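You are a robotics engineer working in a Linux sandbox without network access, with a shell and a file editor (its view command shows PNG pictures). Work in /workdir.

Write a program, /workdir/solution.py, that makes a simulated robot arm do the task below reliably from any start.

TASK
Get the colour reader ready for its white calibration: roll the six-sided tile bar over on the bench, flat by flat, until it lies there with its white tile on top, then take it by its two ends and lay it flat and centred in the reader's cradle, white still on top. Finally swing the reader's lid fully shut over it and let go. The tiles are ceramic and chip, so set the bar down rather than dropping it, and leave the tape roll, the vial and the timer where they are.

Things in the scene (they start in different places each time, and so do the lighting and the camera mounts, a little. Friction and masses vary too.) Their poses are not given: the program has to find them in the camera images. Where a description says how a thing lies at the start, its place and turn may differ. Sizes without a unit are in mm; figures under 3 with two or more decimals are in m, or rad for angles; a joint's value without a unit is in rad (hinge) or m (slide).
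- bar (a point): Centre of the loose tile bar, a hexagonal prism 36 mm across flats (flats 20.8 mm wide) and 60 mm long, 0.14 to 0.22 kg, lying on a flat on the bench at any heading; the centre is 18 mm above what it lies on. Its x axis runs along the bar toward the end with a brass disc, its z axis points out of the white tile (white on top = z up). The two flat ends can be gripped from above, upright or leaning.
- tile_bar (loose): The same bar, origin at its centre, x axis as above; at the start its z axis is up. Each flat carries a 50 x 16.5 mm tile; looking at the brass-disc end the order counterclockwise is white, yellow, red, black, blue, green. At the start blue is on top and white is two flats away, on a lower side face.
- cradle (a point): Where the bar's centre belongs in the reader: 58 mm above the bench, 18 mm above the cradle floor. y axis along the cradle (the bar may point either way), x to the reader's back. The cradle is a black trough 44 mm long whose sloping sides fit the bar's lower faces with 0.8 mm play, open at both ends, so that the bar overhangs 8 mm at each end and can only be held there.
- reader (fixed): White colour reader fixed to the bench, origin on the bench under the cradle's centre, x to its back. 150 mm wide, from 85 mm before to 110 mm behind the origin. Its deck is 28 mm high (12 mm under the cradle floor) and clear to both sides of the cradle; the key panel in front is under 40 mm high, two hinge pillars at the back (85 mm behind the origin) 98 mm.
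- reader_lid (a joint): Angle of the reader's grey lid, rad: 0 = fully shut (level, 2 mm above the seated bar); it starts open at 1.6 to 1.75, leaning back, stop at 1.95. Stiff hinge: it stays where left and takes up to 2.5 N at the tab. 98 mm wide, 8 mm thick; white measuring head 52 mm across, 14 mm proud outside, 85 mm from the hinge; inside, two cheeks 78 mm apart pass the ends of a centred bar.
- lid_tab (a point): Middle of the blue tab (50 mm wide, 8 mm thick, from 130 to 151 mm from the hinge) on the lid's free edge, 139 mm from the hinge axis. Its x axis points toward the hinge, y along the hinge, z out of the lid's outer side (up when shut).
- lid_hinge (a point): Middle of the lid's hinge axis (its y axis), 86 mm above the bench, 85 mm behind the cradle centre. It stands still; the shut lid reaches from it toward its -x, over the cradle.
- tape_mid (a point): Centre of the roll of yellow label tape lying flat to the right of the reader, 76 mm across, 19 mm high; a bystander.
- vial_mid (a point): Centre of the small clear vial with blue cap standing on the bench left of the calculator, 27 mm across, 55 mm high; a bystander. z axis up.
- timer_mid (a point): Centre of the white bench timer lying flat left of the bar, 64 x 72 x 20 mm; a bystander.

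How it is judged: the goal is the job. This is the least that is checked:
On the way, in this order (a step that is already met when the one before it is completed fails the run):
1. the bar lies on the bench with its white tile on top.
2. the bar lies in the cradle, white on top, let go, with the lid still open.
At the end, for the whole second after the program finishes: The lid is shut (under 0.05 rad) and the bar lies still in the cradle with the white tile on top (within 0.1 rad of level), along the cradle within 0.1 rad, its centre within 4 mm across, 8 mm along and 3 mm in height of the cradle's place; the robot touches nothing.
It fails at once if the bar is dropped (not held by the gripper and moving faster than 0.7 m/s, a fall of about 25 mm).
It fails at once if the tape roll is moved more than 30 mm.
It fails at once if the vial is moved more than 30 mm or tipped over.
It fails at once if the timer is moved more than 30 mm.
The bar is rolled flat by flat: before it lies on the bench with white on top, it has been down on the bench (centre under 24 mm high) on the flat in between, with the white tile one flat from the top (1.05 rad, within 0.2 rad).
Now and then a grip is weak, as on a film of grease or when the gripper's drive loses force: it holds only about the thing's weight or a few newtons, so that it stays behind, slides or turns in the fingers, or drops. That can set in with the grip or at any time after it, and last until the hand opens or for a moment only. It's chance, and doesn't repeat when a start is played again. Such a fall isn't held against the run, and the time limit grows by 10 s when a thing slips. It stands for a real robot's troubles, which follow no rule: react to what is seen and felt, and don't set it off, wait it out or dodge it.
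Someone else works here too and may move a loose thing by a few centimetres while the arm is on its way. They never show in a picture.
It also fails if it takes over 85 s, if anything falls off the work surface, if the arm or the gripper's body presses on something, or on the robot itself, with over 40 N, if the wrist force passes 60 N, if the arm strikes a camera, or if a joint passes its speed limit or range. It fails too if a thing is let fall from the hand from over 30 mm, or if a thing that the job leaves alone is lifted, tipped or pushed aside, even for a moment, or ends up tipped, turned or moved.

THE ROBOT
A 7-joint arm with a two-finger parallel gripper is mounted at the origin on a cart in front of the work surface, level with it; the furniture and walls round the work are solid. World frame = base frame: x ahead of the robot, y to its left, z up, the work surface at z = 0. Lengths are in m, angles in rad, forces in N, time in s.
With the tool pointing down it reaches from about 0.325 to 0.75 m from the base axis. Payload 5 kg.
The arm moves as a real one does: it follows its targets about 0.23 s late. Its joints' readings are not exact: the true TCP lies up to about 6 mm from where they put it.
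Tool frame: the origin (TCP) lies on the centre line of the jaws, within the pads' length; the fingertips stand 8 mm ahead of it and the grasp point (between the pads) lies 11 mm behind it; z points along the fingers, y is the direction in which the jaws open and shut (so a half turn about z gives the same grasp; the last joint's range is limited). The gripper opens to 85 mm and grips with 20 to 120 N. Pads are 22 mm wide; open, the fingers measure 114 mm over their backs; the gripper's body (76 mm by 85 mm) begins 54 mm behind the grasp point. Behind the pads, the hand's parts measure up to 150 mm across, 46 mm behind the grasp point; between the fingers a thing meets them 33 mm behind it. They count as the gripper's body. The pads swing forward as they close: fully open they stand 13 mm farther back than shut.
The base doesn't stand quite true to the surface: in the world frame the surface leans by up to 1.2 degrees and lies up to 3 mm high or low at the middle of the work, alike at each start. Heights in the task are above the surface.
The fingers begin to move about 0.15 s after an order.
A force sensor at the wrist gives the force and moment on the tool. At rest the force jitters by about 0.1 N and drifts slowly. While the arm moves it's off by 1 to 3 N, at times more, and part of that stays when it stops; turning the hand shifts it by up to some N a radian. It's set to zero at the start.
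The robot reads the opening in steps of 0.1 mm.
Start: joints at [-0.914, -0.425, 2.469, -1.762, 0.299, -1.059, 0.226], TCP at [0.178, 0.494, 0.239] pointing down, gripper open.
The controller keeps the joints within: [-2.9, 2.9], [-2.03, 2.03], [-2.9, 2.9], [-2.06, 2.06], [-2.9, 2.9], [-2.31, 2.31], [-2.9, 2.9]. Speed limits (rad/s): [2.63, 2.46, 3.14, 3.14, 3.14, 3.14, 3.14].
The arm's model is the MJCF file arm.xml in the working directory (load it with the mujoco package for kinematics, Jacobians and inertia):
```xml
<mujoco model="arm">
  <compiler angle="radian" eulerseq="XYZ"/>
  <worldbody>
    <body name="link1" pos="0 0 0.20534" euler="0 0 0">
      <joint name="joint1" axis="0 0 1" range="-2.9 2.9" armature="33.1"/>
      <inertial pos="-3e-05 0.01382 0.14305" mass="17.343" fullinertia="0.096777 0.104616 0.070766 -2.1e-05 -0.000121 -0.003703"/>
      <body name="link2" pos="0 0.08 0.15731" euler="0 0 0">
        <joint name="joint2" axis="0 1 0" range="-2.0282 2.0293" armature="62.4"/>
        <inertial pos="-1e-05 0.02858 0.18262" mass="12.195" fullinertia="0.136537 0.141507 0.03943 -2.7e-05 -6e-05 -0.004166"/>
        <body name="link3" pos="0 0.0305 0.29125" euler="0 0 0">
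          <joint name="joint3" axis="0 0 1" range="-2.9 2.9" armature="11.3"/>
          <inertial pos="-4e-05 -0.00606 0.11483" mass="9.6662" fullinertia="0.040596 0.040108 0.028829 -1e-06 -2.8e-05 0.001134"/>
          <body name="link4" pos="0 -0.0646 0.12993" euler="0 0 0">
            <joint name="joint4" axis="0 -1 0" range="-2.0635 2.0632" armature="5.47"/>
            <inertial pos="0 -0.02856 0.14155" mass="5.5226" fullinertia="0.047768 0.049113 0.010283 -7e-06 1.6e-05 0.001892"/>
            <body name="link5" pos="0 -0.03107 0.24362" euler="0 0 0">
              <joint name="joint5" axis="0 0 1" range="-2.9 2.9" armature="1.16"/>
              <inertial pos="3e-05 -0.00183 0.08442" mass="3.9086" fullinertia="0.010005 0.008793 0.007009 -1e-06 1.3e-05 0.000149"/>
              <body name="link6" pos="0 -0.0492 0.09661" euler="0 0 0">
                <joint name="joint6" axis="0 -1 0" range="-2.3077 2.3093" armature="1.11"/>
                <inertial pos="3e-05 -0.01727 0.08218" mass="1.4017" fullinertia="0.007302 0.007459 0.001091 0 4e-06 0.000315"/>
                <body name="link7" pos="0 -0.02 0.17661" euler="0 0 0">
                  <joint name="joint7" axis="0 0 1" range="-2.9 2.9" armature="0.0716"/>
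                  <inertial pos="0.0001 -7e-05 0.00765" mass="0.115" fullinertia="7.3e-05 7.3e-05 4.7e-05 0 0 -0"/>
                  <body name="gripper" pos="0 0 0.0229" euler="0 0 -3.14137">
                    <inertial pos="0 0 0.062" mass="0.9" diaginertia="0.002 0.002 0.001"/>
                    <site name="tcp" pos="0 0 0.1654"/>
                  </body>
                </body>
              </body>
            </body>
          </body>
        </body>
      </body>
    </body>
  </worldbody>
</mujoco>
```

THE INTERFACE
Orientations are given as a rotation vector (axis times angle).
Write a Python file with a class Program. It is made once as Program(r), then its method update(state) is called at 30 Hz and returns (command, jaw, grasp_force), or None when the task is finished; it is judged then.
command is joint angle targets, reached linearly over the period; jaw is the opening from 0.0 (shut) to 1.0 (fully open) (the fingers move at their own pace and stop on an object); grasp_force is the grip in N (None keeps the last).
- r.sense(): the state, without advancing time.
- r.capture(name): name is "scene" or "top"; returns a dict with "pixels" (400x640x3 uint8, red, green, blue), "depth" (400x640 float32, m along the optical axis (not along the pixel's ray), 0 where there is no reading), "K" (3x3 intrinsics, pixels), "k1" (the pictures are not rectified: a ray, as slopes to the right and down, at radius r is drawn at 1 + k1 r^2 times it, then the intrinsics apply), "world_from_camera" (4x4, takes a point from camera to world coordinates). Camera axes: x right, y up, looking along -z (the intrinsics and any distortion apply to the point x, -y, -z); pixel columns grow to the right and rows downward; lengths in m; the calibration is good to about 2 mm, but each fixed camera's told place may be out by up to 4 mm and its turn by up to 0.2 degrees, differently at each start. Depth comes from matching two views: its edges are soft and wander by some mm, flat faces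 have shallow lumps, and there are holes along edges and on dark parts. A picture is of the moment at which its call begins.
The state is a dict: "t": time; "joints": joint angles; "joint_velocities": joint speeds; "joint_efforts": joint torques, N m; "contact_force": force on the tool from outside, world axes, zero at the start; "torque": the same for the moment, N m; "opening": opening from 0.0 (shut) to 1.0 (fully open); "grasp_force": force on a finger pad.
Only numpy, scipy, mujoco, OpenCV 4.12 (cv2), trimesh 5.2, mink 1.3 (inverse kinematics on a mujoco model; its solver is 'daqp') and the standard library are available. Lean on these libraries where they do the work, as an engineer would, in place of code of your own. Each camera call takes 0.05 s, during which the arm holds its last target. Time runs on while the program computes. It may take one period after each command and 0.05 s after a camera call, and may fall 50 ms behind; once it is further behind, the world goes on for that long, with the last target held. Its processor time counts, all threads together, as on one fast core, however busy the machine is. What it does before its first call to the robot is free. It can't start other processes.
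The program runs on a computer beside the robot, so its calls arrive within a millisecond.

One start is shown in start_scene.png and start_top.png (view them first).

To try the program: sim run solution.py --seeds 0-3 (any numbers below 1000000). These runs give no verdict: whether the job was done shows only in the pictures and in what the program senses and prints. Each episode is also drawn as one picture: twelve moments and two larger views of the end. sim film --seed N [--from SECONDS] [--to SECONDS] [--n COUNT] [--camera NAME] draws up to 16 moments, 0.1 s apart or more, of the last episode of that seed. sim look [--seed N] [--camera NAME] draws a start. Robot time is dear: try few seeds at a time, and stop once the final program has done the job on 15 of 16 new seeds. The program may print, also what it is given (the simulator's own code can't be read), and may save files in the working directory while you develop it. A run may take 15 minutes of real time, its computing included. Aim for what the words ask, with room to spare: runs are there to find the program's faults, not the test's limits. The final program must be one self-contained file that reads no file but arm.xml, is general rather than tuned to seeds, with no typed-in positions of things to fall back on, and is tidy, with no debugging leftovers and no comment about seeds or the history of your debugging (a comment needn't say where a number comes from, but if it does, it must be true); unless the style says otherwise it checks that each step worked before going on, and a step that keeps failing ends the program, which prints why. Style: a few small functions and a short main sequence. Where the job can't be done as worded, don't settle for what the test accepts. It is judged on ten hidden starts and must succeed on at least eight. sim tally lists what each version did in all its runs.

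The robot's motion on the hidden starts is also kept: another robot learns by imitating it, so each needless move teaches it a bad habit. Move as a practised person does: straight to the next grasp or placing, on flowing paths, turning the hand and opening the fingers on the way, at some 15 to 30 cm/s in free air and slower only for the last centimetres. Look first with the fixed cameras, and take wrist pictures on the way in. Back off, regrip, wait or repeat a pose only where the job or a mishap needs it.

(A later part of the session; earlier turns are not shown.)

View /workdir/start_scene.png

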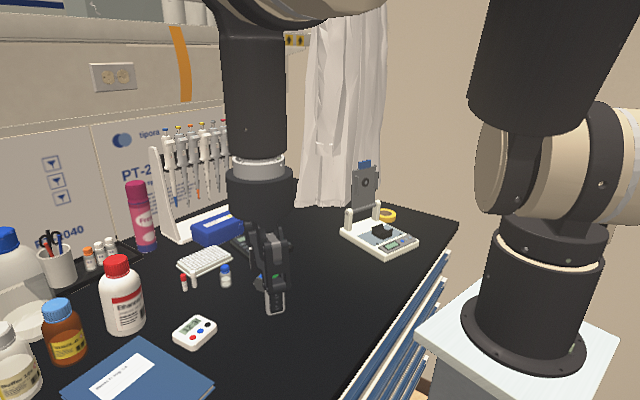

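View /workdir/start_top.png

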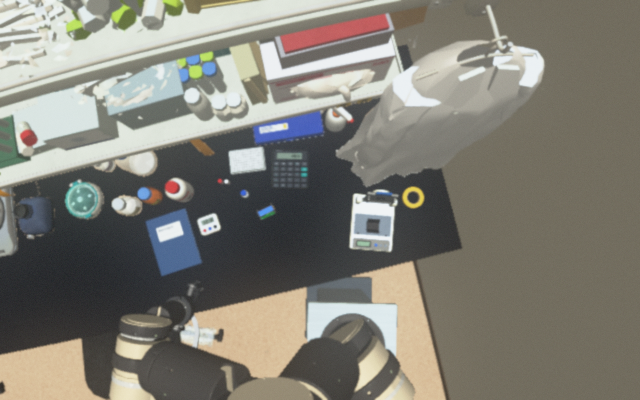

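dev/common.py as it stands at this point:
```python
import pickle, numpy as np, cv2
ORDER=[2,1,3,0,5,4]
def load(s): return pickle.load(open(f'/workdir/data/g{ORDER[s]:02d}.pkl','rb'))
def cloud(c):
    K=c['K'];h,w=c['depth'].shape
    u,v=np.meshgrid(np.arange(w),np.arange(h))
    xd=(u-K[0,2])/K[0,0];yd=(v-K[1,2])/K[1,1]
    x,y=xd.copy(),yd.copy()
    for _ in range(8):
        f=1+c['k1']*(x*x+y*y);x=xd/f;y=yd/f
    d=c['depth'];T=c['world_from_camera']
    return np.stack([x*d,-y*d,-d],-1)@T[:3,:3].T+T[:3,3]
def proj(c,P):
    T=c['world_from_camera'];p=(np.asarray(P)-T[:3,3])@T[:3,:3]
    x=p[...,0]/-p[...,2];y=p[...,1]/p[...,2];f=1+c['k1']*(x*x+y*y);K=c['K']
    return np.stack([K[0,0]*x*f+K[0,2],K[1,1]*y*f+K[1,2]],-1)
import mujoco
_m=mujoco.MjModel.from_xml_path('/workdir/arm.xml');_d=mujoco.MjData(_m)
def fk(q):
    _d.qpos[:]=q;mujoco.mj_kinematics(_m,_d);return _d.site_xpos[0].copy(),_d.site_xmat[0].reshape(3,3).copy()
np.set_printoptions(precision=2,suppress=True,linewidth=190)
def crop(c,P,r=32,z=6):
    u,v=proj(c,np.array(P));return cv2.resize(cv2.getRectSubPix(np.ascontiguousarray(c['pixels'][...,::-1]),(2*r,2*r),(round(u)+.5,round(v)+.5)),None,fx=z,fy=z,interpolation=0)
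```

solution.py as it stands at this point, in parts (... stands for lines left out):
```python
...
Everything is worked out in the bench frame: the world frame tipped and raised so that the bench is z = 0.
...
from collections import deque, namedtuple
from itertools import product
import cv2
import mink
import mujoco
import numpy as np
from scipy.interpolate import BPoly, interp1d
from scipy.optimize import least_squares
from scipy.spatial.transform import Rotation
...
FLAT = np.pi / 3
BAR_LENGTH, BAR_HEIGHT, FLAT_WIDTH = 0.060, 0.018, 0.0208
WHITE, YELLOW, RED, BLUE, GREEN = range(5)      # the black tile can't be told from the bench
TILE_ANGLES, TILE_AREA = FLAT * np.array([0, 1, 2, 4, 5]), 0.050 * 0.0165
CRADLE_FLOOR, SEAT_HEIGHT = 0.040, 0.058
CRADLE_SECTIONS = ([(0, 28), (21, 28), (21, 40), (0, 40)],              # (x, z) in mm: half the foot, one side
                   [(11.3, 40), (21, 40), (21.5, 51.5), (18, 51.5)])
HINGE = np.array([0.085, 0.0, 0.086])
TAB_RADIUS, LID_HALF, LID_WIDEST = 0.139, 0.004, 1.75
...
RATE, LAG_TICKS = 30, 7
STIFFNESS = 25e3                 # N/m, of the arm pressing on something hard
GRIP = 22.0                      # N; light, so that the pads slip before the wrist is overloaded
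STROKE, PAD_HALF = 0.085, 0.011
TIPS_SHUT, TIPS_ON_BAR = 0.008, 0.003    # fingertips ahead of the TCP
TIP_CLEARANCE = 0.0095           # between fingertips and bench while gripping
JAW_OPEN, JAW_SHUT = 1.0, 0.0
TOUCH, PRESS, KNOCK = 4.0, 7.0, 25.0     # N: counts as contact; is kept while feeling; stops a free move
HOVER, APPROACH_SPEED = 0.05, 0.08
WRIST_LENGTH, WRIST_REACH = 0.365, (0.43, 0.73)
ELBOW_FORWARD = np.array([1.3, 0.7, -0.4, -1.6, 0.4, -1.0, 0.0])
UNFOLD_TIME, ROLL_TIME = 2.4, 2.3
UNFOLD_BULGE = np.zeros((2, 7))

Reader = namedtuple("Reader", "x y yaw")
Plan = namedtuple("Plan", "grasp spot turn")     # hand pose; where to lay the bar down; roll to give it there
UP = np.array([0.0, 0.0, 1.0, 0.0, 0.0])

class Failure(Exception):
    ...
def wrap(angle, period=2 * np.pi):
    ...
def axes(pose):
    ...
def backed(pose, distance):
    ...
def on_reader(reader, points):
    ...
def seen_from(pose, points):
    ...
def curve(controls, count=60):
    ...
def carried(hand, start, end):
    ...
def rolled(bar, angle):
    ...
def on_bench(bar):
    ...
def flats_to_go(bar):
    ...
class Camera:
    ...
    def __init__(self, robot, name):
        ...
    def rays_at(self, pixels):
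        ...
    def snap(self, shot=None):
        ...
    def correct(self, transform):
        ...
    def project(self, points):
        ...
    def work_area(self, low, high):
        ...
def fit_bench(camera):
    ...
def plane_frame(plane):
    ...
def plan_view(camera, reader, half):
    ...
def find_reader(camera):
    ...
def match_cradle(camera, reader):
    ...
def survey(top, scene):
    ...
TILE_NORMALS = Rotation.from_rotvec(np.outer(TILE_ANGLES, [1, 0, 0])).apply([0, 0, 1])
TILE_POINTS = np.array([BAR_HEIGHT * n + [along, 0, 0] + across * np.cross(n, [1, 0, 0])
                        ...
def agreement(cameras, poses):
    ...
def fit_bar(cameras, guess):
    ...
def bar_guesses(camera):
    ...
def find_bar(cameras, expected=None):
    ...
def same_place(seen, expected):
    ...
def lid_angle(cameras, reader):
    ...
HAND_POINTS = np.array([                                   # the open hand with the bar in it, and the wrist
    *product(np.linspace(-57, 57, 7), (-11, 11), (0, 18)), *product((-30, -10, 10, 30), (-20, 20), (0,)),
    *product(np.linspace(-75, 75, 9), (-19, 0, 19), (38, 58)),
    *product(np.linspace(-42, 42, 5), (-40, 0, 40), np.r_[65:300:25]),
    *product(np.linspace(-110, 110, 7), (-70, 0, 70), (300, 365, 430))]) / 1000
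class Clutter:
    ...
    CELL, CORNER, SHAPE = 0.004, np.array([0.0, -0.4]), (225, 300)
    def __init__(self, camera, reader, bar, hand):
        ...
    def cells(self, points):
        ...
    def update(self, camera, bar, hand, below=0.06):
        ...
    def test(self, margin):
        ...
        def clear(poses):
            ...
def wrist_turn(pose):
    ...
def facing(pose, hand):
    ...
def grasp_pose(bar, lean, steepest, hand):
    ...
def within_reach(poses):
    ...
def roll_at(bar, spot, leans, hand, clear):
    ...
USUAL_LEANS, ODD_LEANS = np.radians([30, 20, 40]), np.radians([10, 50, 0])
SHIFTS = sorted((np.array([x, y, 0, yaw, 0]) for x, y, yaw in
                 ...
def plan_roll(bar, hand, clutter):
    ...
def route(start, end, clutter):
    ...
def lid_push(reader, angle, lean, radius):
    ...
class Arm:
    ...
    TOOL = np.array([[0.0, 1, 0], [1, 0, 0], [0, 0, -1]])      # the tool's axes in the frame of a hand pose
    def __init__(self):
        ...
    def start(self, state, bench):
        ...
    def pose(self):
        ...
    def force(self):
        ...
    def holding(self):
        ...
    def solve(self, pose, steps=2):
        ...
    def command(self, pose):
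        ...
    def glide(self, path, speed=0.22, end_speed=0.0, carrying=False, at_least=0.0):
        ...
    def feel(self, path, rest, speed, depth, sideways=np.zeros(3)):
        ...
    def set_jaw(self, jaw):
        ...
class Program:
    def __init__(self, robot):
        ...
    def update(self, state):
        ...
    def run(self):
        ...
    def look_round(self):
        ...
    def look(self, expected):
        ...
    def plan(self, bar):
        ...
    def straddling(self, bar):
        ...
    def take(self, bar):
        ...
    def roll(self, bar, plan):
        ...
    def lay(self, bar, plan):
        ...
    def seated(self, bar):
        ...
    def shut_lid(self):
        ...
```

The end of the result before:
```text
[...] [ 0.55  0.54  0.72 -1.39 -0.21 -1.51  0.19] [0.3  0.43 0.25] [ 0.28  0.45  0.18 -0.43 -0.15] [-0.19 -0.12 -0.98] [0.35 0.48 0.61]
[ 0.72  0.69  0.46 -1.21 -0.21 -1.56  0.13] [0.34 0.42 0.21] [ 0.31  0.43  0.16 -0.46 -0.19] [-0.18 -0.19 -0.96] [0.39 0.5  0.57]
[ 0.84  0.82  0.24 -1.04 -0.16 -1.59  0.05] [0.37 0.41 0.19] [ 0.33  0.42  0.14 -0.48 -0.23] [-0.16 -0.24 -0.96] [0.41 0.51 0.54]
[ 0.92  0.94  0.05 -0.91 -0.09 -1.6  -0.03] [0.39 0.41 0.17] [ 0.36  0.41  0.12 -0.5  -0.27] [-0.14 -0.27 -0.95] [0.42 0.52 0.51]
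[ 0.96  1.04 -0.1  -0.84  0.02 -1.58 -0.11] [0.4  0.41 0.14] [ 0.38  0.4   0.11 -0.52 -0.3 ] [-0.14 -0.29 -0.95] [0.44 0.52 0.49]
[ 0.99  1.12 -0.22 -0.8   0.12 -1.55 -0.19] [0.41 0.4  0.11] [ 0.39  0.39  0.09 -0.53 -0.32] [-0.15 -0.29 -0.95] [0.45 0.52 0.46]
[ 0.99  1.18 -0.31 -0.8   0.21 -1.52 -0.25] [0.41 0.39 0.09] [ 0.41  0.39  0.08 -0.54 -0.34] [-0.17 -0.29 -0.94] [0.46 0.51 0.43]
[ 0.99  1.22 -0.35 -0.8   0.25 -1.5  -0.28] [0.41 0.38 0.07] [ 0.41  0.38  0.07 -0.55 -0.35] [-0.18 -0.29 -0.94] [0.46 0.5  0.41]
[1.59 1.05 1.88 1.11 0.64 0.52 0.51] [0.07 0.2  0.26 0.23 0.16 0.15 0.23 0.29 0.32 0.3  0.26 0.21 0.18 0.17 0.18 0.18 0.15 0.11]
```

```bash
cd /workdir; sed -i 's/^UNFOLD_BULGE = .*/UNFOLD_BULGE = np.array([[0.65, 0.42, -0.57, -0.52, -0.6, -0.26, 0.32], [0.63, 0.21, -0.32, 0.56, -0.75, -0.47, 0.34]])/; s/UNFOLD_TIME, ROLL_TIME = 2.4/UNFOLD_TIME, ROLL_TIME = 2.6/' solution.py
cat > dev/mc.py <<'E'
import sys,os,time;sys.path.insert(0,'/workdir');os.chdir('/workdir')
from common import fk,np,_d
import solution as S
from solution import *
from multiprocessing import Pool
q0=np.array([-0.914, -0.425, 2.469, -1.762, 0.299, -1.059, 0.226])
class Cam:
    def snap(s): pass
class Clut(Clutter):
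    def update(s,*a,**k): pass
class P(Program):
    def __init__(s,seed):
        s.rng=np.random.default_rng(seed);s.arm=Arm();s.robot=s;s.top=s.scene=Cam();s.cameras=[];s.steps=s.run();s.plans=[];s.tp=0
    def sense(s): return s.arm.state
    def look_round(s):
        r=s.rng;s.reader=Reader(r.uniform(.40,.53),r.uniform(-.09,.04),r.uniform(-.28,.28));s.arm.start(s.arm.state,np.eye(4))
        s.seat=np.r_[s.reader[:2],SEAT_HEIGHT,s.reader.yaw-np.pi/2,0]
        bar=np.array([r.uniform(.39,.49),r.uniform(.21,.40),.018,r.uniform(-3.14,3.14),2*FLAT]);s.bar0=s.free_spot=bar
        s.clutter=c=Clut(None,s.reader,bar,None)
        X,Y=np.meshgrid(np.arange(225)*.004+.002,np.arange(300)*.004-.398,indexing='ij')
        def put(m,h): c.heights[m]=np.maximum(c.heights[m],h)
        while True:
            v=r.uniform([.545,.36],[.585,.42]);t=r.uniform([.4,.46],[.49,.53])
            if np.hypot(*(v-bar[:2]))>.07 and np.hypot(*(t-bar[:2]))>.11: break
        put(np.hypot(X-v[0],Y-v[1])<.016,.055);put(np.hypot(X-t[0],Y-t[1])<.043,.02);put((X>.555)&(X<.69)&(Y>.17)&(Y<.3),.024)
        put(np.hypot(X-.52,Y-.62)<.04,.17);put(np.hypot(X-.57,Y-.475)<.022,.045);put((X>.6)&(X<.7)&(Y>.33)&(Y<.46),.016);put((X>.71)&(Y>.13)&(Y<.38),.06);put((X>.25)&(X<.45)&(Y>.55)&(Y<.7),.012)
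        L=seen_from(np.r_[s.reader[:2],0,s.reader.yaw,0],np.dstack([X,Y,0*X]));put((L[...,0]>-.085)&(L[...,0]<.11)&(abs(L[...,1])<.075),.03);put((abs(L[...,0])<.022)&(abs(L[...,1])<.022),.052)
        return bar
    def look(s,e):
        return e;yield
    def plan(s,b):
        t=time.process_time();p=super().plan(b);s.tp=max(s.tp,time.process_time()-t);return p
    def roll(s,b,p):
        s.plans.append((p.spot-b,p.grasp[4]));return (yield from super().roll(b,p))
    def shut_lid(s):
        s.lid=True;yield from super().shut_lid()
S.find_bar=lambda c,e:e
def feel(s,path,rest,speed,depth,sideways=0):
    for p in list(path)+[path[-1]]*12: yield s.command(p)
    s.speed=0;return True
Arm.feel=feel
def one(seed):
    p=P(seed);p.lid=False;n=[0]
    def la(c,r): n[0]+=1;return None if n[0]==1 else 0.
    S.lid_angle=la
    st={'joints':q0,'contact_force':np.zeros(3),'opening':1.,'grasp_force':0};Q=[q0];E=[];lidc=9;op=1.;cl=9;W=[]
    while (c:=p.update(st)) is not None:
        op=float(np.clip(op+(.053 if c[1] else -.053),0 if p.lid else 60/85,1))
        st=dict(st,joints=c[0],opening=op,grasp_force=22*(op<.71));Q.append(c[0].copy())
        x=fk(c[0])[0];W.append(_d.xpos[6].copy())
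        if len(Q)>80:
            E.append(np.linalg.norm(x-p.arm.target[:3]))
            H=HAND_POINTS if not p.lid else np.vstack([HAND_POINTS[HAND_POINTS[:,2]>.03],[[a,b,c] for a in(-.014,.014) for b in(-.011,.011) for c in (-.008,.005,.02)]])
            pts=H@axes(p.arm.target).T+p.arm.target[:3];L=seen_from(np.r_[on_reader(p.reader,HINGE),p.reader.yaw,0],pts)
            if not p.lid or (len(Q)-p.l0<p.nover):
                for a in(1.6,1.75):
                    rad=-L[:,0]*np.cos(a)+L[:,2]*np.sin(a);nor=L[:,0]*np.sin(a)+L[:,2]*np.cos(a)
                    for r0,r1,w,n0,n1 in((-.086,.012,.072,-.012,.012),(0,.13,.049,-.004,.004),(.13,.151,.025,-.004,.004),(.06,.11,.045,-.02,.018)):
                        d=np.sqrt(np.maximum(np.maximum(r0-rad,rad-r1),0)**2+np.maximum(abs(L[:,1])-w,0)**2+np.maximum(np.maximum(n0-nor,nor-n1),0)**2).min()
                        if p.lid: lidc=min(lidc,d)
                        else: cl=min(cl,d)
            if not p.lid: p.l0=len(Q);p.nover=55
    Q=np.array(Q);V=np.abs(np.diff(Q,axis=0))*30;W=np.array(W)
    if not E: return (seed,'FAIL',p.bar0)
    shelf=np.min(np.hypot(np.maximum(0,(.69-.24*W[:,1]-W[:,0])*.97),np.maximum(0,.56-W[:,2])))
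    return dict(seed=seed,done=p.lid,T=len(Q)/30,v=V.max(),vj=V.max(0).argmax(),vt=V.max(1).argmax()/30,acc=np.abs(np.diff(Q,2,axis=0)).max()*900,err=max(E)*1000,q7=abs(Q[:,6]).max(),q4=abs(Q[:,3]).max(),q6=abs(Q[:,5]).min(),q3=Q[80:,2].min(),q3x=Q[80:,2].max(),shift=np.hypot(*p.plans[0][0][:2])*1000,turn=p.plans[0][0][3],lean=abs(p.plans[0][1])*57.3,shift2=np.abs(p.plans[-1][0]).max(),tp=p.tp,cl=cl*1000,lidc=lidc*1000,shelf=shelf)
if __name__=='__main__':
    R=Pool(4).map(one,range(int(sys.argv[1])));print([r for r in R if type(r)==tuple or not r['done']]);R=[r for r in R if type(r)==dict]
    for k in list(R[0])[2:]: print(k,np.percentile([r[k] for r in R],[0,5,50,75,95,100]))
    print('moved',np.mean([r['shift']>0 or r['turn']!=0 for r in R]))
    for r in R:
        if r['v']>2.2 or r['err']>1.5 or r['q7']>2.8 or r['cl']<8: print({k:round(float(v),2) for k,v in r.items()})
E
cd dev; time OMP_NUM_THREADS=1 OPENBLAS_NUM_THREADS=1 python mc.py 120
```

```text
[]
T [20.1  20.63 21.75 22.24 22.84 23.13]
v [1.77 1.81 2.1  2.1  2.1  2.1 ]
vj [2. 2. 3. 5. 6. 6.]
vt [ 0.83  0.87 17.25 17.93 18.7  19.03]
acc [  7.07   7.64  12.92  70.07 126.   126.  ]
err [  0.05   0.07   1.07 112.01 127.04 247.86]
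q7 [0.8  1.18 2.11 2.23 2.35 2.46]
q4 [1.8  1.81 1.9  1.94 1.99 2.08]
q6 [0.12 0.21 0.62 0.69 0.79 0.86]
q3 [-0.82 -0.78 -0.63 -0.59 -0.54 -0.51]
q3x [-0.26 -0.22 -0.14  0.75  1.31  1.68]
shift [ 0.    0.    0.    7.5  42.43 67.08]
turn [-1.32 -0.99  0.    0.33  0.99  1.32]
lean [ 0.  0. 30. 30. 40. 40.]
shift2 [0. 0. 0. 0. 0. 0.]
tp [0.   0.   0.01 0.04 0.18 0.36]
cl [14.93 16.8  26.77 26.77 26.77 26.77]
lidc [10.52 10.52 10.52 10.52 10.52 10.52]
shelf [0.   0.   0.   0.01 0.04 0.06]
moved 0.6166666666666667
{'seed': 0.0, 'done': 1.0, 'T': 22.6, 'v': 2.1, 'vj': 3.0, 'vt': 18.3, 'acc': 28.53, 'err': 14.37, 'q7': 2.46, 'q4': 1.82, 'q6': 0.65, 'q3': -0.68, 'q3x': -0.16, 'shift': 0.0, 'turn': 0.66, 'lean': 20.0, 'shift2': 0.0, 'tp': 0.06, 'cl': 26.77, 'lidc': 10.52, 'shelf': 0.0}
{'seed': 4.0, 'done': 1.0, 'T': 23.07, 'v': 2.1, 'vj': 5.0, 'vt': 18.97, 'acc': 93.45, 'err': 124.75, 'q7': 2.17, 'q4': 1.9, 'q6': 0.48, 'q3': -0.51, 'q3x': 1.1, 'shift': 0.0, 'turn': 0.99, 'lean': 10.0, 'shift2': 0.0, 'tp': 0.07, 'cl': 21.92, 'lidc': 10.52, 'shelf': 0.0}
{'seed': 5.0, 'done': 1.0, 'T': 22.73, 'v': 2.1, 'vj': 5.0, 'vt': 18.7, 'acc': 103.22, 'err': 108.39, 'q7': 2.07, 'q4': 1.91, 'q6': 0.62, 'q3': -0.53, 'q3x': 0.71, 'shift': 0.0, 'turn': 0.99, 'lean': 0.0, 'shift2': 0.0, 'tp': 0.05, 'cl': 26.77, 'lidc': 10.52, 'shelf': 0.0}
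{'seed': 7.0, 'done': 1.0, 'T': 22.37, 'v': 2.1, 'vj': 3.0, 'vt': 18.1, 'acc': 20.33, 'err': 9.0, 'q7': 2.24, 'q4': 1.82, 'q6': 0.7, 'q3': -0.63, 'q3x': -0.19, 'shift': 60.0, 'turn': 0.99, 'lean': 30.0, 'shift2': 0.0, 'tp': 0.27, 'cl': 18.17, 'lidc': 10.52, 'shelf': 0.0}
{'seed': 9.0, 'done': 1.0, 'T': 22.5, 'v': 2.1, 'vj': 5.0, 'vt': 18.4, 'acc': 116.15, 'err': 122.91, 'q7': 2.38, 'q4': 1.81, 'q6': 0.74, 'q3': -0.64, 'q3x': 1.05, 'shift': 30.0, 'turn': 0.66, 'lean': 20.0, 'shift2': 0.0, 'tp': 0.02, 'cl': 25.41, 'lidc': 10.52, 'shelf': 0.0}
{'seed': 10.0, 'done': 1.0, 'T': 20.97, 'v': 2.1, 'vj': 5.0, 'vt': 16.83, 'acc': 126.0, 'err': 122.11, 'q7': 1.87, 'q4': 1.97, 'q6': 0.58, 'q3': -0.69, 'q3x': 1.31, 'shift': 0.0, 'turn': 0.0, 'lean': 30.0, 'shift2': 0.0, 'tp': 0.0, 'cl': 26.77, 'lidc': 10.52, 'shelf': 0.0}
{'seed': 13.0, 'done': 1.0, 'T': 21.3, 'v': 2.1, 'vj': 5.0, 'vt': 17.23, 'acc': 63.0, 'err': 115.74, 'q7': 2.35, 'q4': 1.83, 'q6': 0.65, 'q3': -0.63, 'q3x': 0.97, 'shift': 30.0, 'turn': 0.33, 'lean': 30.0, 'shift2': 0.0, 'tp': 0.03, 'cl': 24.41, 'lidc': 10.52, 'shelf': 0.0}
{'seed': 14.0, 'done': 1.0, 'T': 21.33, 'v': 2.1, 'vj': 5.0, 'vt': 17.3, 'acc': 65.23, 'err': 116.73, 'q7': 2.13, 'q4': 1.96, 'q6': 0.81, 'q3': -0.54, 'q3x': 0.78, 'shift': 0.0, 'turn': 0.0, 'lean': 30.0, 'shift2': 0.0, 'tp': 0.0, 'cl': 15.88, 'lidc': 10.52, 'shelf': 0.0}
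{'seed': 15.0, 'done': 1.0, 'T': 20.63, 'v': 2.1, 'vj': 3.0, 'vt': 16.33, 'acc': 38.37, 'err': 27.71, 'q7': 1.85, 'q4': 1.97, 'q6': 0.56, 'q3': -0.69, 'q3x': -0.15, 'shift': 0.0, 'turn': 0.0, 'lean': 30.0, 'shift2': 0.0, 'tp': 0.0, 'cl': 26.77, 'lidc': 10.52, 'shelf': 0.0}
{'seed': 17.0, 'done': 1.0, 'T': 23.1, 'v': 2.1, 'vj': 5.0, 'vt': 19.03, 'acc': 63.0, 'err': 117.07, 'q7': 2.26, 'q4': 1.89, 'q6': 0.66, 'q3': -0.54, 'q3x': 1.0, 'shift': 0.0, 'turn': 0.99, 'lean': 0.0, 'shift2': 0.0, 'tp': 0.08, 'cl': 26.77, 'lidc': 10.52, 'shelf': 0.0}
{'seed': 21.0, 'done': 1.0, 'T': 21.77, 'v': 2.1, 'vj': 5.0, 'vt': 17.77, 'acc': 126.0, 'err': 247.86, 'q7': 2.3, 'q4': 1.81, 'q6': 0.69, 'q3': -0.62, 'q3x': 1.02, 'shift': 0.0, 'turn': 0.33, 'lean': 30.0, 'shift2': 0.0, 'tp': 0.01, 'cl': 26.53, 'lidc': 10.52, 'shelf': 0.0}
{'seed': 23.0, 'done': 1.0, 'T': 22.47, 'v': 2.1, 'vj': 3.0, 'vt': 18.17, 'acc': 39.38, 'err': 21.43, 'q7': 1.51, 'q4': 1.81, 'q6': 0.38, 'q3': -0.7, 'q3x': -0.17, 'shift': 0.0, 'turn': -0.99, 'lean': 30.0, 'shift2': 0.0, 'tp': 0.08, 'cl': 26.77, 'lidc': 10.52, 'shelf': 0.0}
{'seed': 27.0, 'done': 1.0, 'T': 22.37, 'v': 2.1, 'vj': 3.0, 'vt': 18.07, 'acc': 39.87, 'err': 41.67, 'q7': 1.35, 'q4': 1.81, 'q6': 0.17, 'q3': -0.78, 'q3x': -0.11, 'shift': 0.0, 'turn': -0.33, 'lean': 20.0, 'shift2': 0.0, 'tp': 0.0, 'cl': 26.77, 'lidc': 10.52, 'shelf': 0.0}
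{'seed': 28.0, 'done': 1.0, 'T': 23.0, 'v': 2.1, 'vj': 5.0, 'vt': 18.93, 'acc': 126.0, 'err': 115.05, 'q7': 2.35, 'q4': 1.91, 'q6': 0.57, 'q3': -0.55, 'q3x': 0.93, 'shift': 0.0, 'turn': 1.32, 'lean': 0.0, 'shift2': 0.0, 'tp': 0.09, 'cl': 26.77, 'lidc': 10.52, 'shelf': 0.0}
{'seed': 31.0, 'done': 1.0, 'T': 21.2, 'v': 2.1, 'vj': 5.0, 'vt': 17.1, 'acc': 126.0, 'err': 123.34, 'q7': 2.23, 'q4': 1.81, 'q6': 0.77, 'q3': -0.6, 'q3x': 1.23, 'shift': 0.0, 'turn': 0.0, 'lean': 30.0, 'shift2': 0.0, 'tp': 0.0, 'cl': 21.91, 'lidc': 10.52, 'shelf': 0.0}
{'seed': 37.0, 'done': 1.0, 'T': 22.0, 'v': 2.1, 'vj': 3.0, 'vt': 17.7, 'acc': 35.59, 'err': 20.15, 'q7': 2.11, 'q4': 1.96, 'q6': 0.58, 'q3': -0.55, 'q3x': -0.13, 'shift': 0.0, 'turn': 0.33, 'lean': 20.0, 'shift2': 0.0, 'tp': 0.0, 'cl': 26.77, 'lidc': 10.52, 'shelf': 0.0}
{'seed': 40.0, 'done': 1.0, 'T': 22.03, 'v': 2.1, 'vj': 3.0, 'vt': 17.73, 'acc': 41.31, 'err': 28.05, 'q7': 2.28, 'q4': 1.81, 'q6': 0.68, 'q3': -0.62, 'q3x': -0.19, 'shift': 0.0, 'turn': 0.66, 'lean': 30.0, 'shift2': 0.0, 'tp': 0.04, 'cl': 18.75, 'lidc': 10.52, 'shelf': 0.0}
{'seed': 41.0, 'done': 1.0, 'T': 22.5, 'v': 2.1, 'vj': 5.0, 'vt': 18.4, 'acc': 126.0, 'err': 120.61, 'q7': 1.48, 'q4': 1.9, 'q6': 0.33, 'q3': -0.82, 'q3x': 1.29, 'shift': 42.43, 'turn': -0.99, 'lean': 20.0, 'shift2': 0.0, 'tp': 0.13, 'cl': 26.77, 'lidc': 10.52, 'shelf': 0.0}
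{'seed': 42.0, 'done': 1.0, 'T': 20.33, 'v': 2.1, 'vj': 3.0, 'vt': 16.03, 'acc': 87.42, 'err': 88.15, 'q7': 1.96, 'q4': 1.81, 'q6': 0.63, 'q3': -0.57, 'q3x': -0.1, 'shift': 0.0, 'turn': 0.0, 'lean': 40.0, 'shift2': 0.0, 'tp': 0.01, 'cl': 26.77, 'lidc': 10.52, 'shelf': 0.0}
{'seed': 43.0, 'done': 1.0, 'T': 21.93, 'v': 2.1, 'vj': 3.0, 'vt': 17.63, 'acc': 37.79, 'err': 36.57, 'q7': 1.2, 'q4': 1.96, 'q6': 0.16, 'q3': -0.68, 'q3x': -0.13, 'shift': 30.0, 'turn': 0.0, 'lean': 30.0, 'shift2': 0.0, 'tp': 0.02, 'cl': 26.77, 'lidc': 10.52, 'shelf': 0.0}
{'seed': 46.0, 'done': 1.0, 'T': 21.5, 'v': 2.1, 'vj': 5.0, 'vt': 17.37, 'acc': 64.97, 'err': 130.59, 'q7': 2.19, 'q4': 1.8, 'q6': 0.86, 'q3': -0.59, 'q3x': 1.43, 'shift': 0.0, 'turn': 0.0, 'lean': 30.0, 'shift2': 0.0, 'tp': 0.0, 'cl': 26.77, 'lidc': 10.52, 'shelf': 0.0}
{'seed': 47.0, 'done': 1.0, 'T': 22.8, 'v': 2.1, 'vj': 5.0, 'vt': 18.87, 'acc': 73.09, 'err': 95.02, 'q7': 1.62, 'q4': 1.87, 'q6': 0.55, 'q3': -0.73, 'q3x': 0.01, 'shift': 0.0, 'turn': -0.99, 'lean': 10.0, 'shift2': 0.0, 'tp': 0.36, 'cl': 26.77, 'lidc': 10.52, 'shelf': 0.0}
{'seed': 50.0, 'done': 1.0, 'T': 20.8, 'v': 2.1, 'vj': 5.0, 'vt': 16.8, 'acc': 64.62, 'err': 105.81, 'q7': 1.94, 'q4': 1.83, 'q6': 0.48, 'q3': -0.73, 'q3x': 0.63, 'shift': 0.0, 'turn': 0.0, 'lean': 20.0, 'shift2': 0.0, 'tp': 0.0, 'cl': 26.77, 'lidc': 10.52, 'shelf': 0.0}
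{'seed': 51.0, 'done': 1.0, 'T': 21.13, 'v': 2.1, 'vj': 5.0, 'vt': 17.0, 'acc': 69.32, 'err': 129.23, 'q7': 1.4, 'q4': 1.95, 'q6': 0.27, 'q3': -0.7, 'q3x': 1.46, 'shift': 0.0, 'turn': 0.0, 'lean': 30.0, 'shift2': 0.0, 'tp': 0.0, 'cl': 26.77, 'lidc': 10.52, 'shelf': 0.0}
{'seed': 52.0, 'done': 1.0, 'T': 21.73, 'v': 2.1, 'vj': 3.0, 'vt': 17.47, 'acc': 21.87, 'err': 7.96, 'q7': 2.29, 'q4': 1.81, 'q6': 0.63, 'q3': -0.64, 'q3x': -0.17, 'shift': 0.0, 'turn': 0.33, 'lean': 30.0, 'shift2': 0.0, 'tp': 0.01, 'cl': 26.77, 'lidc': 10.52, 'shelf': 0.0}
{'seed': 55.0, 'done': 1.0, 'T': 21.87, 'v': 2.1, 'vj': 5.0, 'vt': 17.83, 'acc': 105.38, 'err': 111.32, 'q7': 1.44, 'q4': 1.81, 'q6': 0.35, 'q3': -0.7, 'q3x': 0.74, 'shift': 30.0, 'turn': -0.33, 'lean': 30.0, 'shift2': 0.0, 'tp': 0.02, 'cl': 26.77, 'lidc': 10.52, 'shelf': 0.0}
{'seed': 56.0, 'done': 1.0, 'T': 22.2, 'v': 2.1, 'vj': 3.0, 'vt': 17.93, 'acc': 31.34, 'err': 12.92, 'q7': 1.27, 'q4': 1.92, 'q6': 0.33, 'q3': -0.73, 'q3x': -0.22, 'shift': 30.0, 'turn': -0.33, 'lean': 20.0, 'shift2': 0.0, 'tp': 0.02, 'cl': 14.93, 'lidc': 10.52, 'shelf': 0.0}
{'seed': 57.0, 'done': 1.0, 'T': 20.67, 'v': 2.1, 'vj': 3.0, 'vt': 16.37, 'acc': 29.99, 'err': 14.15, 'q7': 1.71, 'q4': 1.99, 'q6': 0.44, 'q3': -0.7, 'q3x': -0.16, 'shift': 0.0, 'turn': 0.0, 'lean': 30.0, 'shift2': 0.0, 'tp': 0.0, 'cl': 22.9, 'lidc': 10.52, 'shelf': 0.0}
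{'seed': 62.0, 'done': 1.0, 'T': 22.2, 'v': 2.1, 'vj': 3.0, 'vt': 17.93, 'acc': 14.49, 'err': 4.35, 'q7': 2.42, 'q4': 1.82, 'q6': 0.73, 'q3': -0.65, 'q3x': -0.18, 'shift': 0.0, 'turn': 0.66, 'lean': 20.0, 'shift2': 0.0, 'tp': 0.03, 'cl': 21.63, 'lidc': 10.52, 'shelf': 0.0}
{'seed': 64.0, 'done': 1.0, 'T': 21.27, 'v': 2.1, 'vj': 5.0, 'vt': 17.13, 'acc': 126.0, 'err': 120.43, 'q7': 2.26, 'q4': 1.81, 'q6': 0.82, 'q3': -0.61, 'q3x': 1.28, 'shift': 0.0, 'turn': 0.0, 'lean': 30.0, 'shift2': 0.0, 'tp': 0.0, 'cl': 26.77, 'lidc': 10.52, 'shelf': 0.0}
{'seed': 66.0, 'done': 1.0, 'T': 22.43, 'v': 2.1, 'vj': 5.0, 'vt': 18.33, 'acc': 78.31, 'err': 120.62, 'q7': 1.58, 'q4': 1.82, 'q6': 0.28, 'q3': -0.78, 'q3x': 1.12, 'shift': 0.0, 'turn': -0.99, 'lean': 20.0, 'shift2': 0.0, 'tp': 0.08, 'cl': 26.77, 'lidc': 10.52, 'shelf': 0.0}
{'seed': 72.0, 'done': 1.0, 'T': 22.83, 'v': 2.1, 'vj': 5.0, 'vt': 18.73, 'acc': 90.89, 'err': 122.01, 'q7': 1.18, 'q4': 1.89, 'q6': 0.36, 'q3': -0.75, 'q3x': 1.16, 'shift': 30.0, 'turn': -0.66, 'lean': 10.0, 'shift2': 0.0, 'tp': 0.04, 'cl': 26.77, 'lidc': 10.52, 'shelf': 0.0}
{'seed': 74.0, 'done': 1.0, 'T': 22.1, 'v': 2.1, 'vj': 5.0, 'vt': 18.0, 'acc': 103.21, 'err': 123.82, 'q7': 2.26, 'q4': 1.98, 'q6': 0.81, 'q3': -0.58, 'q3x': 1.1, 'shift': 0.0, 'turn': 0.33, 'lean': 30.0, 'shift2': 0.0, 'tp': 0.02, 'cl': 22.4, 'lidc': 10.52, 'shelf': 0.0}
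{'seed': 76.0, 'done': 1.0, 'T': 22.73, 'v': 2.1, 'vj': 5.0, 'vt': 18.7, 'acc': 100.37, 'err': 114.88, 'q7': 1.95, 'q4': 1.94, 'q6': 0.47, 'q3': -0.53, 'q3x': 0.77, 'shift': 0.0, 'turn': 1.32, 'lean': 10.0, 'shift2': 0.0, 'tp': 0.21, 'cl': 18.72, 'lidc': 10.52, 'shelf': 0.0}
{'seed': 77.0, 'done': 1.0, 'T': 22.5, 'v': 2.1, 'vj': 5.0, 'vt': 18.5, 'acc': 56.85, 'err': 105.85, 'q7': 1.81, 'q4': 1.92, 'q6': 0.5, 'q3': -0.54, 'q3x': 0.57, 'shift': 0.0, 'turn': 0.66, 'lean': 10.0, 'shift2': 0.0, 'tp': 0.03, 'cl': 26.77, 'lidc': 10.52, 'shelf': 0.0}
{'seed': 79.0, 'done': 1.0, 'T': 20.73, 'v': 2.1, 'vj': 5.0, 'vt': 16.63, 'acc': 100.43, 'err': 121.56, 'q7': 1.84, 'q4': 2.03, 'q6': 0.44, 'q3': -0.71, 'q3x': 1.03, 'shift': 0.0, 'turn': 0.0, 'lean': 30.0, 'shift2': 0.0, 'tp': 0.01, 'cl': 26.77, 'lidc': 10.52, 'shelf': 0.0}
{'seed': 80.0, 'done': 1.0, 'T': 21.1, 'v': 2.1, 'vj': 5.0, 'vt': 17.1, 'acc': 63.14, 'err': 105.29, 'q7': 1.16, 'q4': 1.97, 'q6': 0.17, 'q3': -0.68, 'q3x': 0.63, 'shift': 0.0, 'turn': 0.0, 'lean': 30.0, 'shift2': 0.0, 'tp': 0.0, 'cl': 26.77, 'lidc': 10.52, 'shelf': 0.0}
{'seed': 82.0, 'done': 1.0, 'T': 21.63, 'v': 2.1, 'vj': 5.0, 'vt': 17.5, 'acc': 118.39, 'err': 127.23, 'q7': 2.36, 'q4': 1.82, 'q6': 0.74, 'q3': -0.64, 'q3x': 1.53, 'shift': 0.0, 'turn': 0.33, 'lean': 20.0, 'shift2': 0.0, 'tp': 0.01, 'cl': 16.85, 'lidc': 10.52, 'shelf': 0.0}
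{'seed': 84.0, 'done': 1.0, 'T': 21.37, 'v': 2.1, 'vj': 5.0, 'vt': 17.5, 'acc': 98.12, 'err': 82.64, 'q7': 1.59, 'q4': 1.82, 'q6': 0.24, 'q3': -0.76, 'q3x': -0.01, 'shift': 0.0, 'turn': -0.33, 'lean': 30.0, 'shift2': 0.0, 'tp': 0.01, 'cl': 20.32, 'lidc': 10.52, 'shelf': 0.0}
{'seed': 86.0, 'done': 1.0, 'T': 22.37, 'v': 2.1, 'vj': 3.0, 'vt': 18.1, 'acc': 20.64, 'err': 8.96, 'q7': 1.48, 'q4': 1.82, 'q6': 0.37, 'q3': -0.7, 'q3x': -0.18, 'shift': 30.0, 'turn': -0.66, 'lean': 30.0, 'shift2': 0.0, 'tp': 0.06, 'cl': 26.77, 'lidc': 10.52, 'shelf': 0.0}
{'seed': 89.0, 'done': 1.0, 'T': 21.93, 'v': 2.1, 'vj': 3.0, 'vt': 17.7, 'acc': 13.32, 'err': 1.52, 'q7': 2.22, 'q4': 1.81, 'q6': 0.66, 'q3': -0.63, 'q3x': -0.19, 'shift': 30.0, 'turn': 0.66, 'lean': 30.0, 'shift2': 0.0, 'tp': 0.12, 'cl': 18.81, 'lidc': 10.52, 'shelf': 0.0}
{'seed': 92.0, 'done': 1.0, 'T': 22.2, 'v': 2.1, 'vj': 3.0, 'vt': 17.9, 'acc': 28.18, 'err': 14.25, 'q7': 2.42, 'q4': 1.83, 'q6': 0.63, 'q3': -0.65, 'q3x': -0.15, 'shift': 0.0, 'turn': 0.99, 'lean': 30.0, 'shift2': 0.0, 'tp': 0.18, 'cl': 26.77, 'lidc': 10.52, 'shelf': 0.0}
{'seed': 93.0, 'done': 1.0, 'T': 21.03, 'v': 2.1, 'vj': 5.0, 'vt': 16.9, 'acc': 126.0, 'err': 127.97, 'q7': 2.26, 'q4': 1.81, 'q6': 0.78, 'q3': -0.61, 'q3x': 1.56, 'shift': 0.0, 'turn': 0.0, 'lean': 30.0, 'shift2': 0.0, 'tp': 0.0, 'cl': 26.77, 'lidc': 10.52, 'shelf': 0.0}
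{'seed': 96.0, 'done': 1.0, 'T': 20.83, 'v': 2.1, 'vj': 3.0, 'vt': 16.5, 'acc': 99.92, 'err': 82.13, 'q7': 1.5, 'q4': 1.81, 'q6': 0.39, 'q3': -0.69, 'q3x': -0.03, 'shift': 0.0, 'turn': 0.0, 'lean': 30.0, 'shift2': 0.0, 'tp': 0.0, 'cl': 26.77, 'lidc': 10.52, 'shelf': 0.0}
{'seed': 97.0, 'done': 1.0, 'T': 21.93, 'v': 2.1, 'vj': 3.0, 'vt': 17.63, 'acc': 45.19, 'err': 24.82, 'q7': 1.52, 'q4': 1.84, 'q6': 0.2, 'q3': -0.78, 'q3x': -0.16, 'shift': 30.0, 'turn': -0.33, 'lean': 20.0, 'shift2': 0.0, 'tp': 0.04, 'cl': 26.77, 'lidc': 10.52, 'shelf': 0.0}
{'seed': 98.0, 'done': 1.0, 'T': 23.13, 'v': 2.1, 'vj': 5.0, 'vt': 19.03, 'acc': 110.04, 'err': 120.3, 'q7': 2.33, 'q4': 1.9, 'q6': 0.62, 'q3': -0.57, 'q3x': 1.17, 'shift': 0.0, 'turn': 1.32, 'lean': 0.0, 'shift2': 0.0, 'tp': 0.1, 'cl': 26.77, 'lidc': 10.52, 'shelf': 0.0}
{'seed': 100.0, 'done': 1.0, 'T': 21.63, 'v': 2.1, 'vj': 5.0, 'vt': 17.57, 'acc': 89.85, 'err': 114.59, 'q7': 2.32, 'q4': 1.94, 'q6': 0.8, 'q3': -0.56, 'q3x': 0.84, 'shift': 0.0, 'turn': 0.0, 'lean': 30.0, 'shift2': 0.0, 'tp': 0.0, 'cl': 26.77, 'lidc': 10.52, 'shelf': 0.0}
{'seed': 101.0, 'done': 1.0, 'T': 21.63, 'v': 2.1, 'vj': 5.0, 'vt': 17.5, 'acc': 126.0, 'err': 123.02, 'q7': 2.19, 'q4': 1.82, 'q6': 0.67, 'q3': -0.61, 'q3x': 1.27, 'shift': 30.0, 'turn': 0.33, 'lean': 30.0, 'shift2': 0.0, 'tp': 0.04, 'cl': 17.46, 'lidc': 10.52, 'shelf': 0.0}
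{'seed': 104.0, 'done': 1.0, 'T': 21.7, 'v': 2.1, 'vj': 5.0, 'vt': 17.67, 'acc': 84.72, 'err': 114.09, 'q7': 1.11, 'q4': 1.81, 'q6': 0.41, 'q3': -0.63, 'q3x': 0.8, 'shift': 30.0, 'turn': -0.33, 'lean': 40.0, 'shift2': 0.0, 'tp': 0.05, 'cl': 26.77, 'lidc': 10.52, 'shelf': 0.0}
{'seed': 105.0, 'done': 1.0, 'T': 21.4, 'v': 2.1, 'vj': 3.0, 'vt': 17.13, 'acc': 14.21, 'err': 3.15, 'q7': 1.09, 'q4': 1.94, 'q6': 0.31, 'q3': -0.63, 'q3x': -0.19, 'shift': 30.0, 'turn': 0.0, 'lean': 20.0, 'shift2': 0.0, 'tp': 0.01, 'cl': 26.77, 'lidc': 10.52, 'shelf': 0.0}
{'seed': 106.0, 'done': 1.0, 'T': 21.37, 'v': 2.1, 'vj': 5.0, 'vt': 17.2, 'acc': 126.0, 'err': 136.17, 'q7': 1.88, 'q4': 1.91, 'q6': 0.79, 'q3': -0.64, 'q3x': 1.68, 'shift': 0.0, 'turn': 0.0, 'lean': 30.0, 'shift2': 0.0, 'tp': 0.01, 'cl': 26.77, 'lidc': 10.52, 'shelf': 0.0}
{'seed': 107.0, 'done': 1.0, 'T': 20.93, 'v': 2.1, 'vj': 3.0, 'vt': 16.63, 'acc': 32.6, 'err': 15.46, 'q7': 2.3, 'q4': 1.81, 'q6': 0.79, 'q3': -0.62, 'q3x': -0.18, 'shift': 0.0, 'turn': 0.0, 'lean': 30.0, 'shift2': 0.0, 'tp': 0.0, 'cl': 26.77, 'lidc': 10.52, 'shelf': 0.0}
{'seed': 108.0, 'done': 1.0, 'T': 20.8, 'v': 2.1, 'vj': 5.0, 'vt': 16.73, 'acc': 68.25, 'err': 114.2, 'q7': 2.43, 'q4': 1.83, 'q6': 0.66, 'q3': -0.65, 'q3x': 0.85, 'shift': 0.0, 'turn': 0.0, 'lean': 30.0, 'shift2': 0.0, 'tp': 0.0, 'cl': 26.77, 'lidc': 10.52, 'shelf': 0.0}
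{'seed': 110.0, 'done': 1.0, 'T': 21.8, 'v': 2.1, 'vj': 5.0, 'vt': 17.7, 'acc': 126.0, 'err': 122.6, 'q7': 2.24, 'q4': 1.82, 'q6': 0.67, 'q3': -0.62, 'q3x': 1.26, 'shift': 30.0, 'turn': 0.66, 'lean': 30.0, 'shift2': 0.0, 'tp': 0.04, 'cl': 21.85, 'lidc': 10.52, 'shelf': 0.0}
{'seed': 114.0, 'done': 1.0, 'T': 21.23, 'v': 2.1, 'vj': 5.0, 'vt': 17.27, 'acc': 72.35, 'err': 96.46, 'q7': 1.79, 'q4': 1.81, 'q6': 0.65, 'q3': -0.65, 'q3x': 0.42, 'shift': 0.0, 'turn': 0.0, 'lean': 30.0, 'shift2': 0.0, 'tp': 0.0, 'cl': 26.77, 'lidc': 10.52, 'shelf': 0.0}
{'seed': 115.0, 'done': 1.0, 'T': 21.03, 'v': 2.1, 'vj': 3.0, 'vt': 16.73, 'acc': 39.46, 'err': 36.67, 'q7': 2.11, 'q4': 2.05, 'q6': 0.47, 'q3': -0.74, 'q3x': -0.1, 'shift': 30.0, 'turn': 0.0, 'lean': 40.0, 'shift2': 0.0, 'tp': 0.02, 'cl': 26.57, 'lidc': 10.52, 'shelf': 0.0}
{'seed': 117.0, 'done': 1.0, 'T': 22.57, 'v': 2.1, 'vj': 5.0, 'vt': 18.47, 'acc': 63.68, 'err': 123.69, 'q7': 0.9, 'q4': 1.9, 'q6': 0.45, 'q3': -0.68, 'q3x': 1.12, 'shift': 30.0, 'turn': -0.66, 'lean': 10.0, 'shift2': 0.0, 'tp': 0.06, 'cl': 26.77, 'lidc': 10.52, 'shelf': 0.0}
{'seed': 118.0, 'done': 1.0, 'T': 20.77, 'v': 2.1, 'vj': 5.0, 'vt': 16.63, 'acc': 108.72, 'err': 120.69, 'q7': 2.32, 'q4': 1.81, 'q6': 0.69, 'q3': -0.62, 'q3x': 1.26, 'shift': 0.0, 'turn': 0.0, 'lean': 30.0, 'shift2': 0.0, 'tp': 0.0, 'cl': 26.77, 'lidc': 10.52, 'shelf': 0.0}
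{'seed': 119.0, 'done': 1.0, 'T': 20.93, 'v': 2.1, 'vj': 5.0, 'vt': 16.83, 'acc': 126.0, 'err': 127.03, 'q7': 2.24, 'q4': 1.81, 'q6': 0.68, 'q3': -0.61, 'q3x': 1.36, 'shift': 0.0, 'turn': 0.0, 'lean': 30.0, 'shift2': 0.0, 'tp': 0.01, 'cl': 26.77, 'lidc': 10.52, 'shelf': 0.0}

real	0m24.862s
user	1m27.386s
sys	0m4.821s
```

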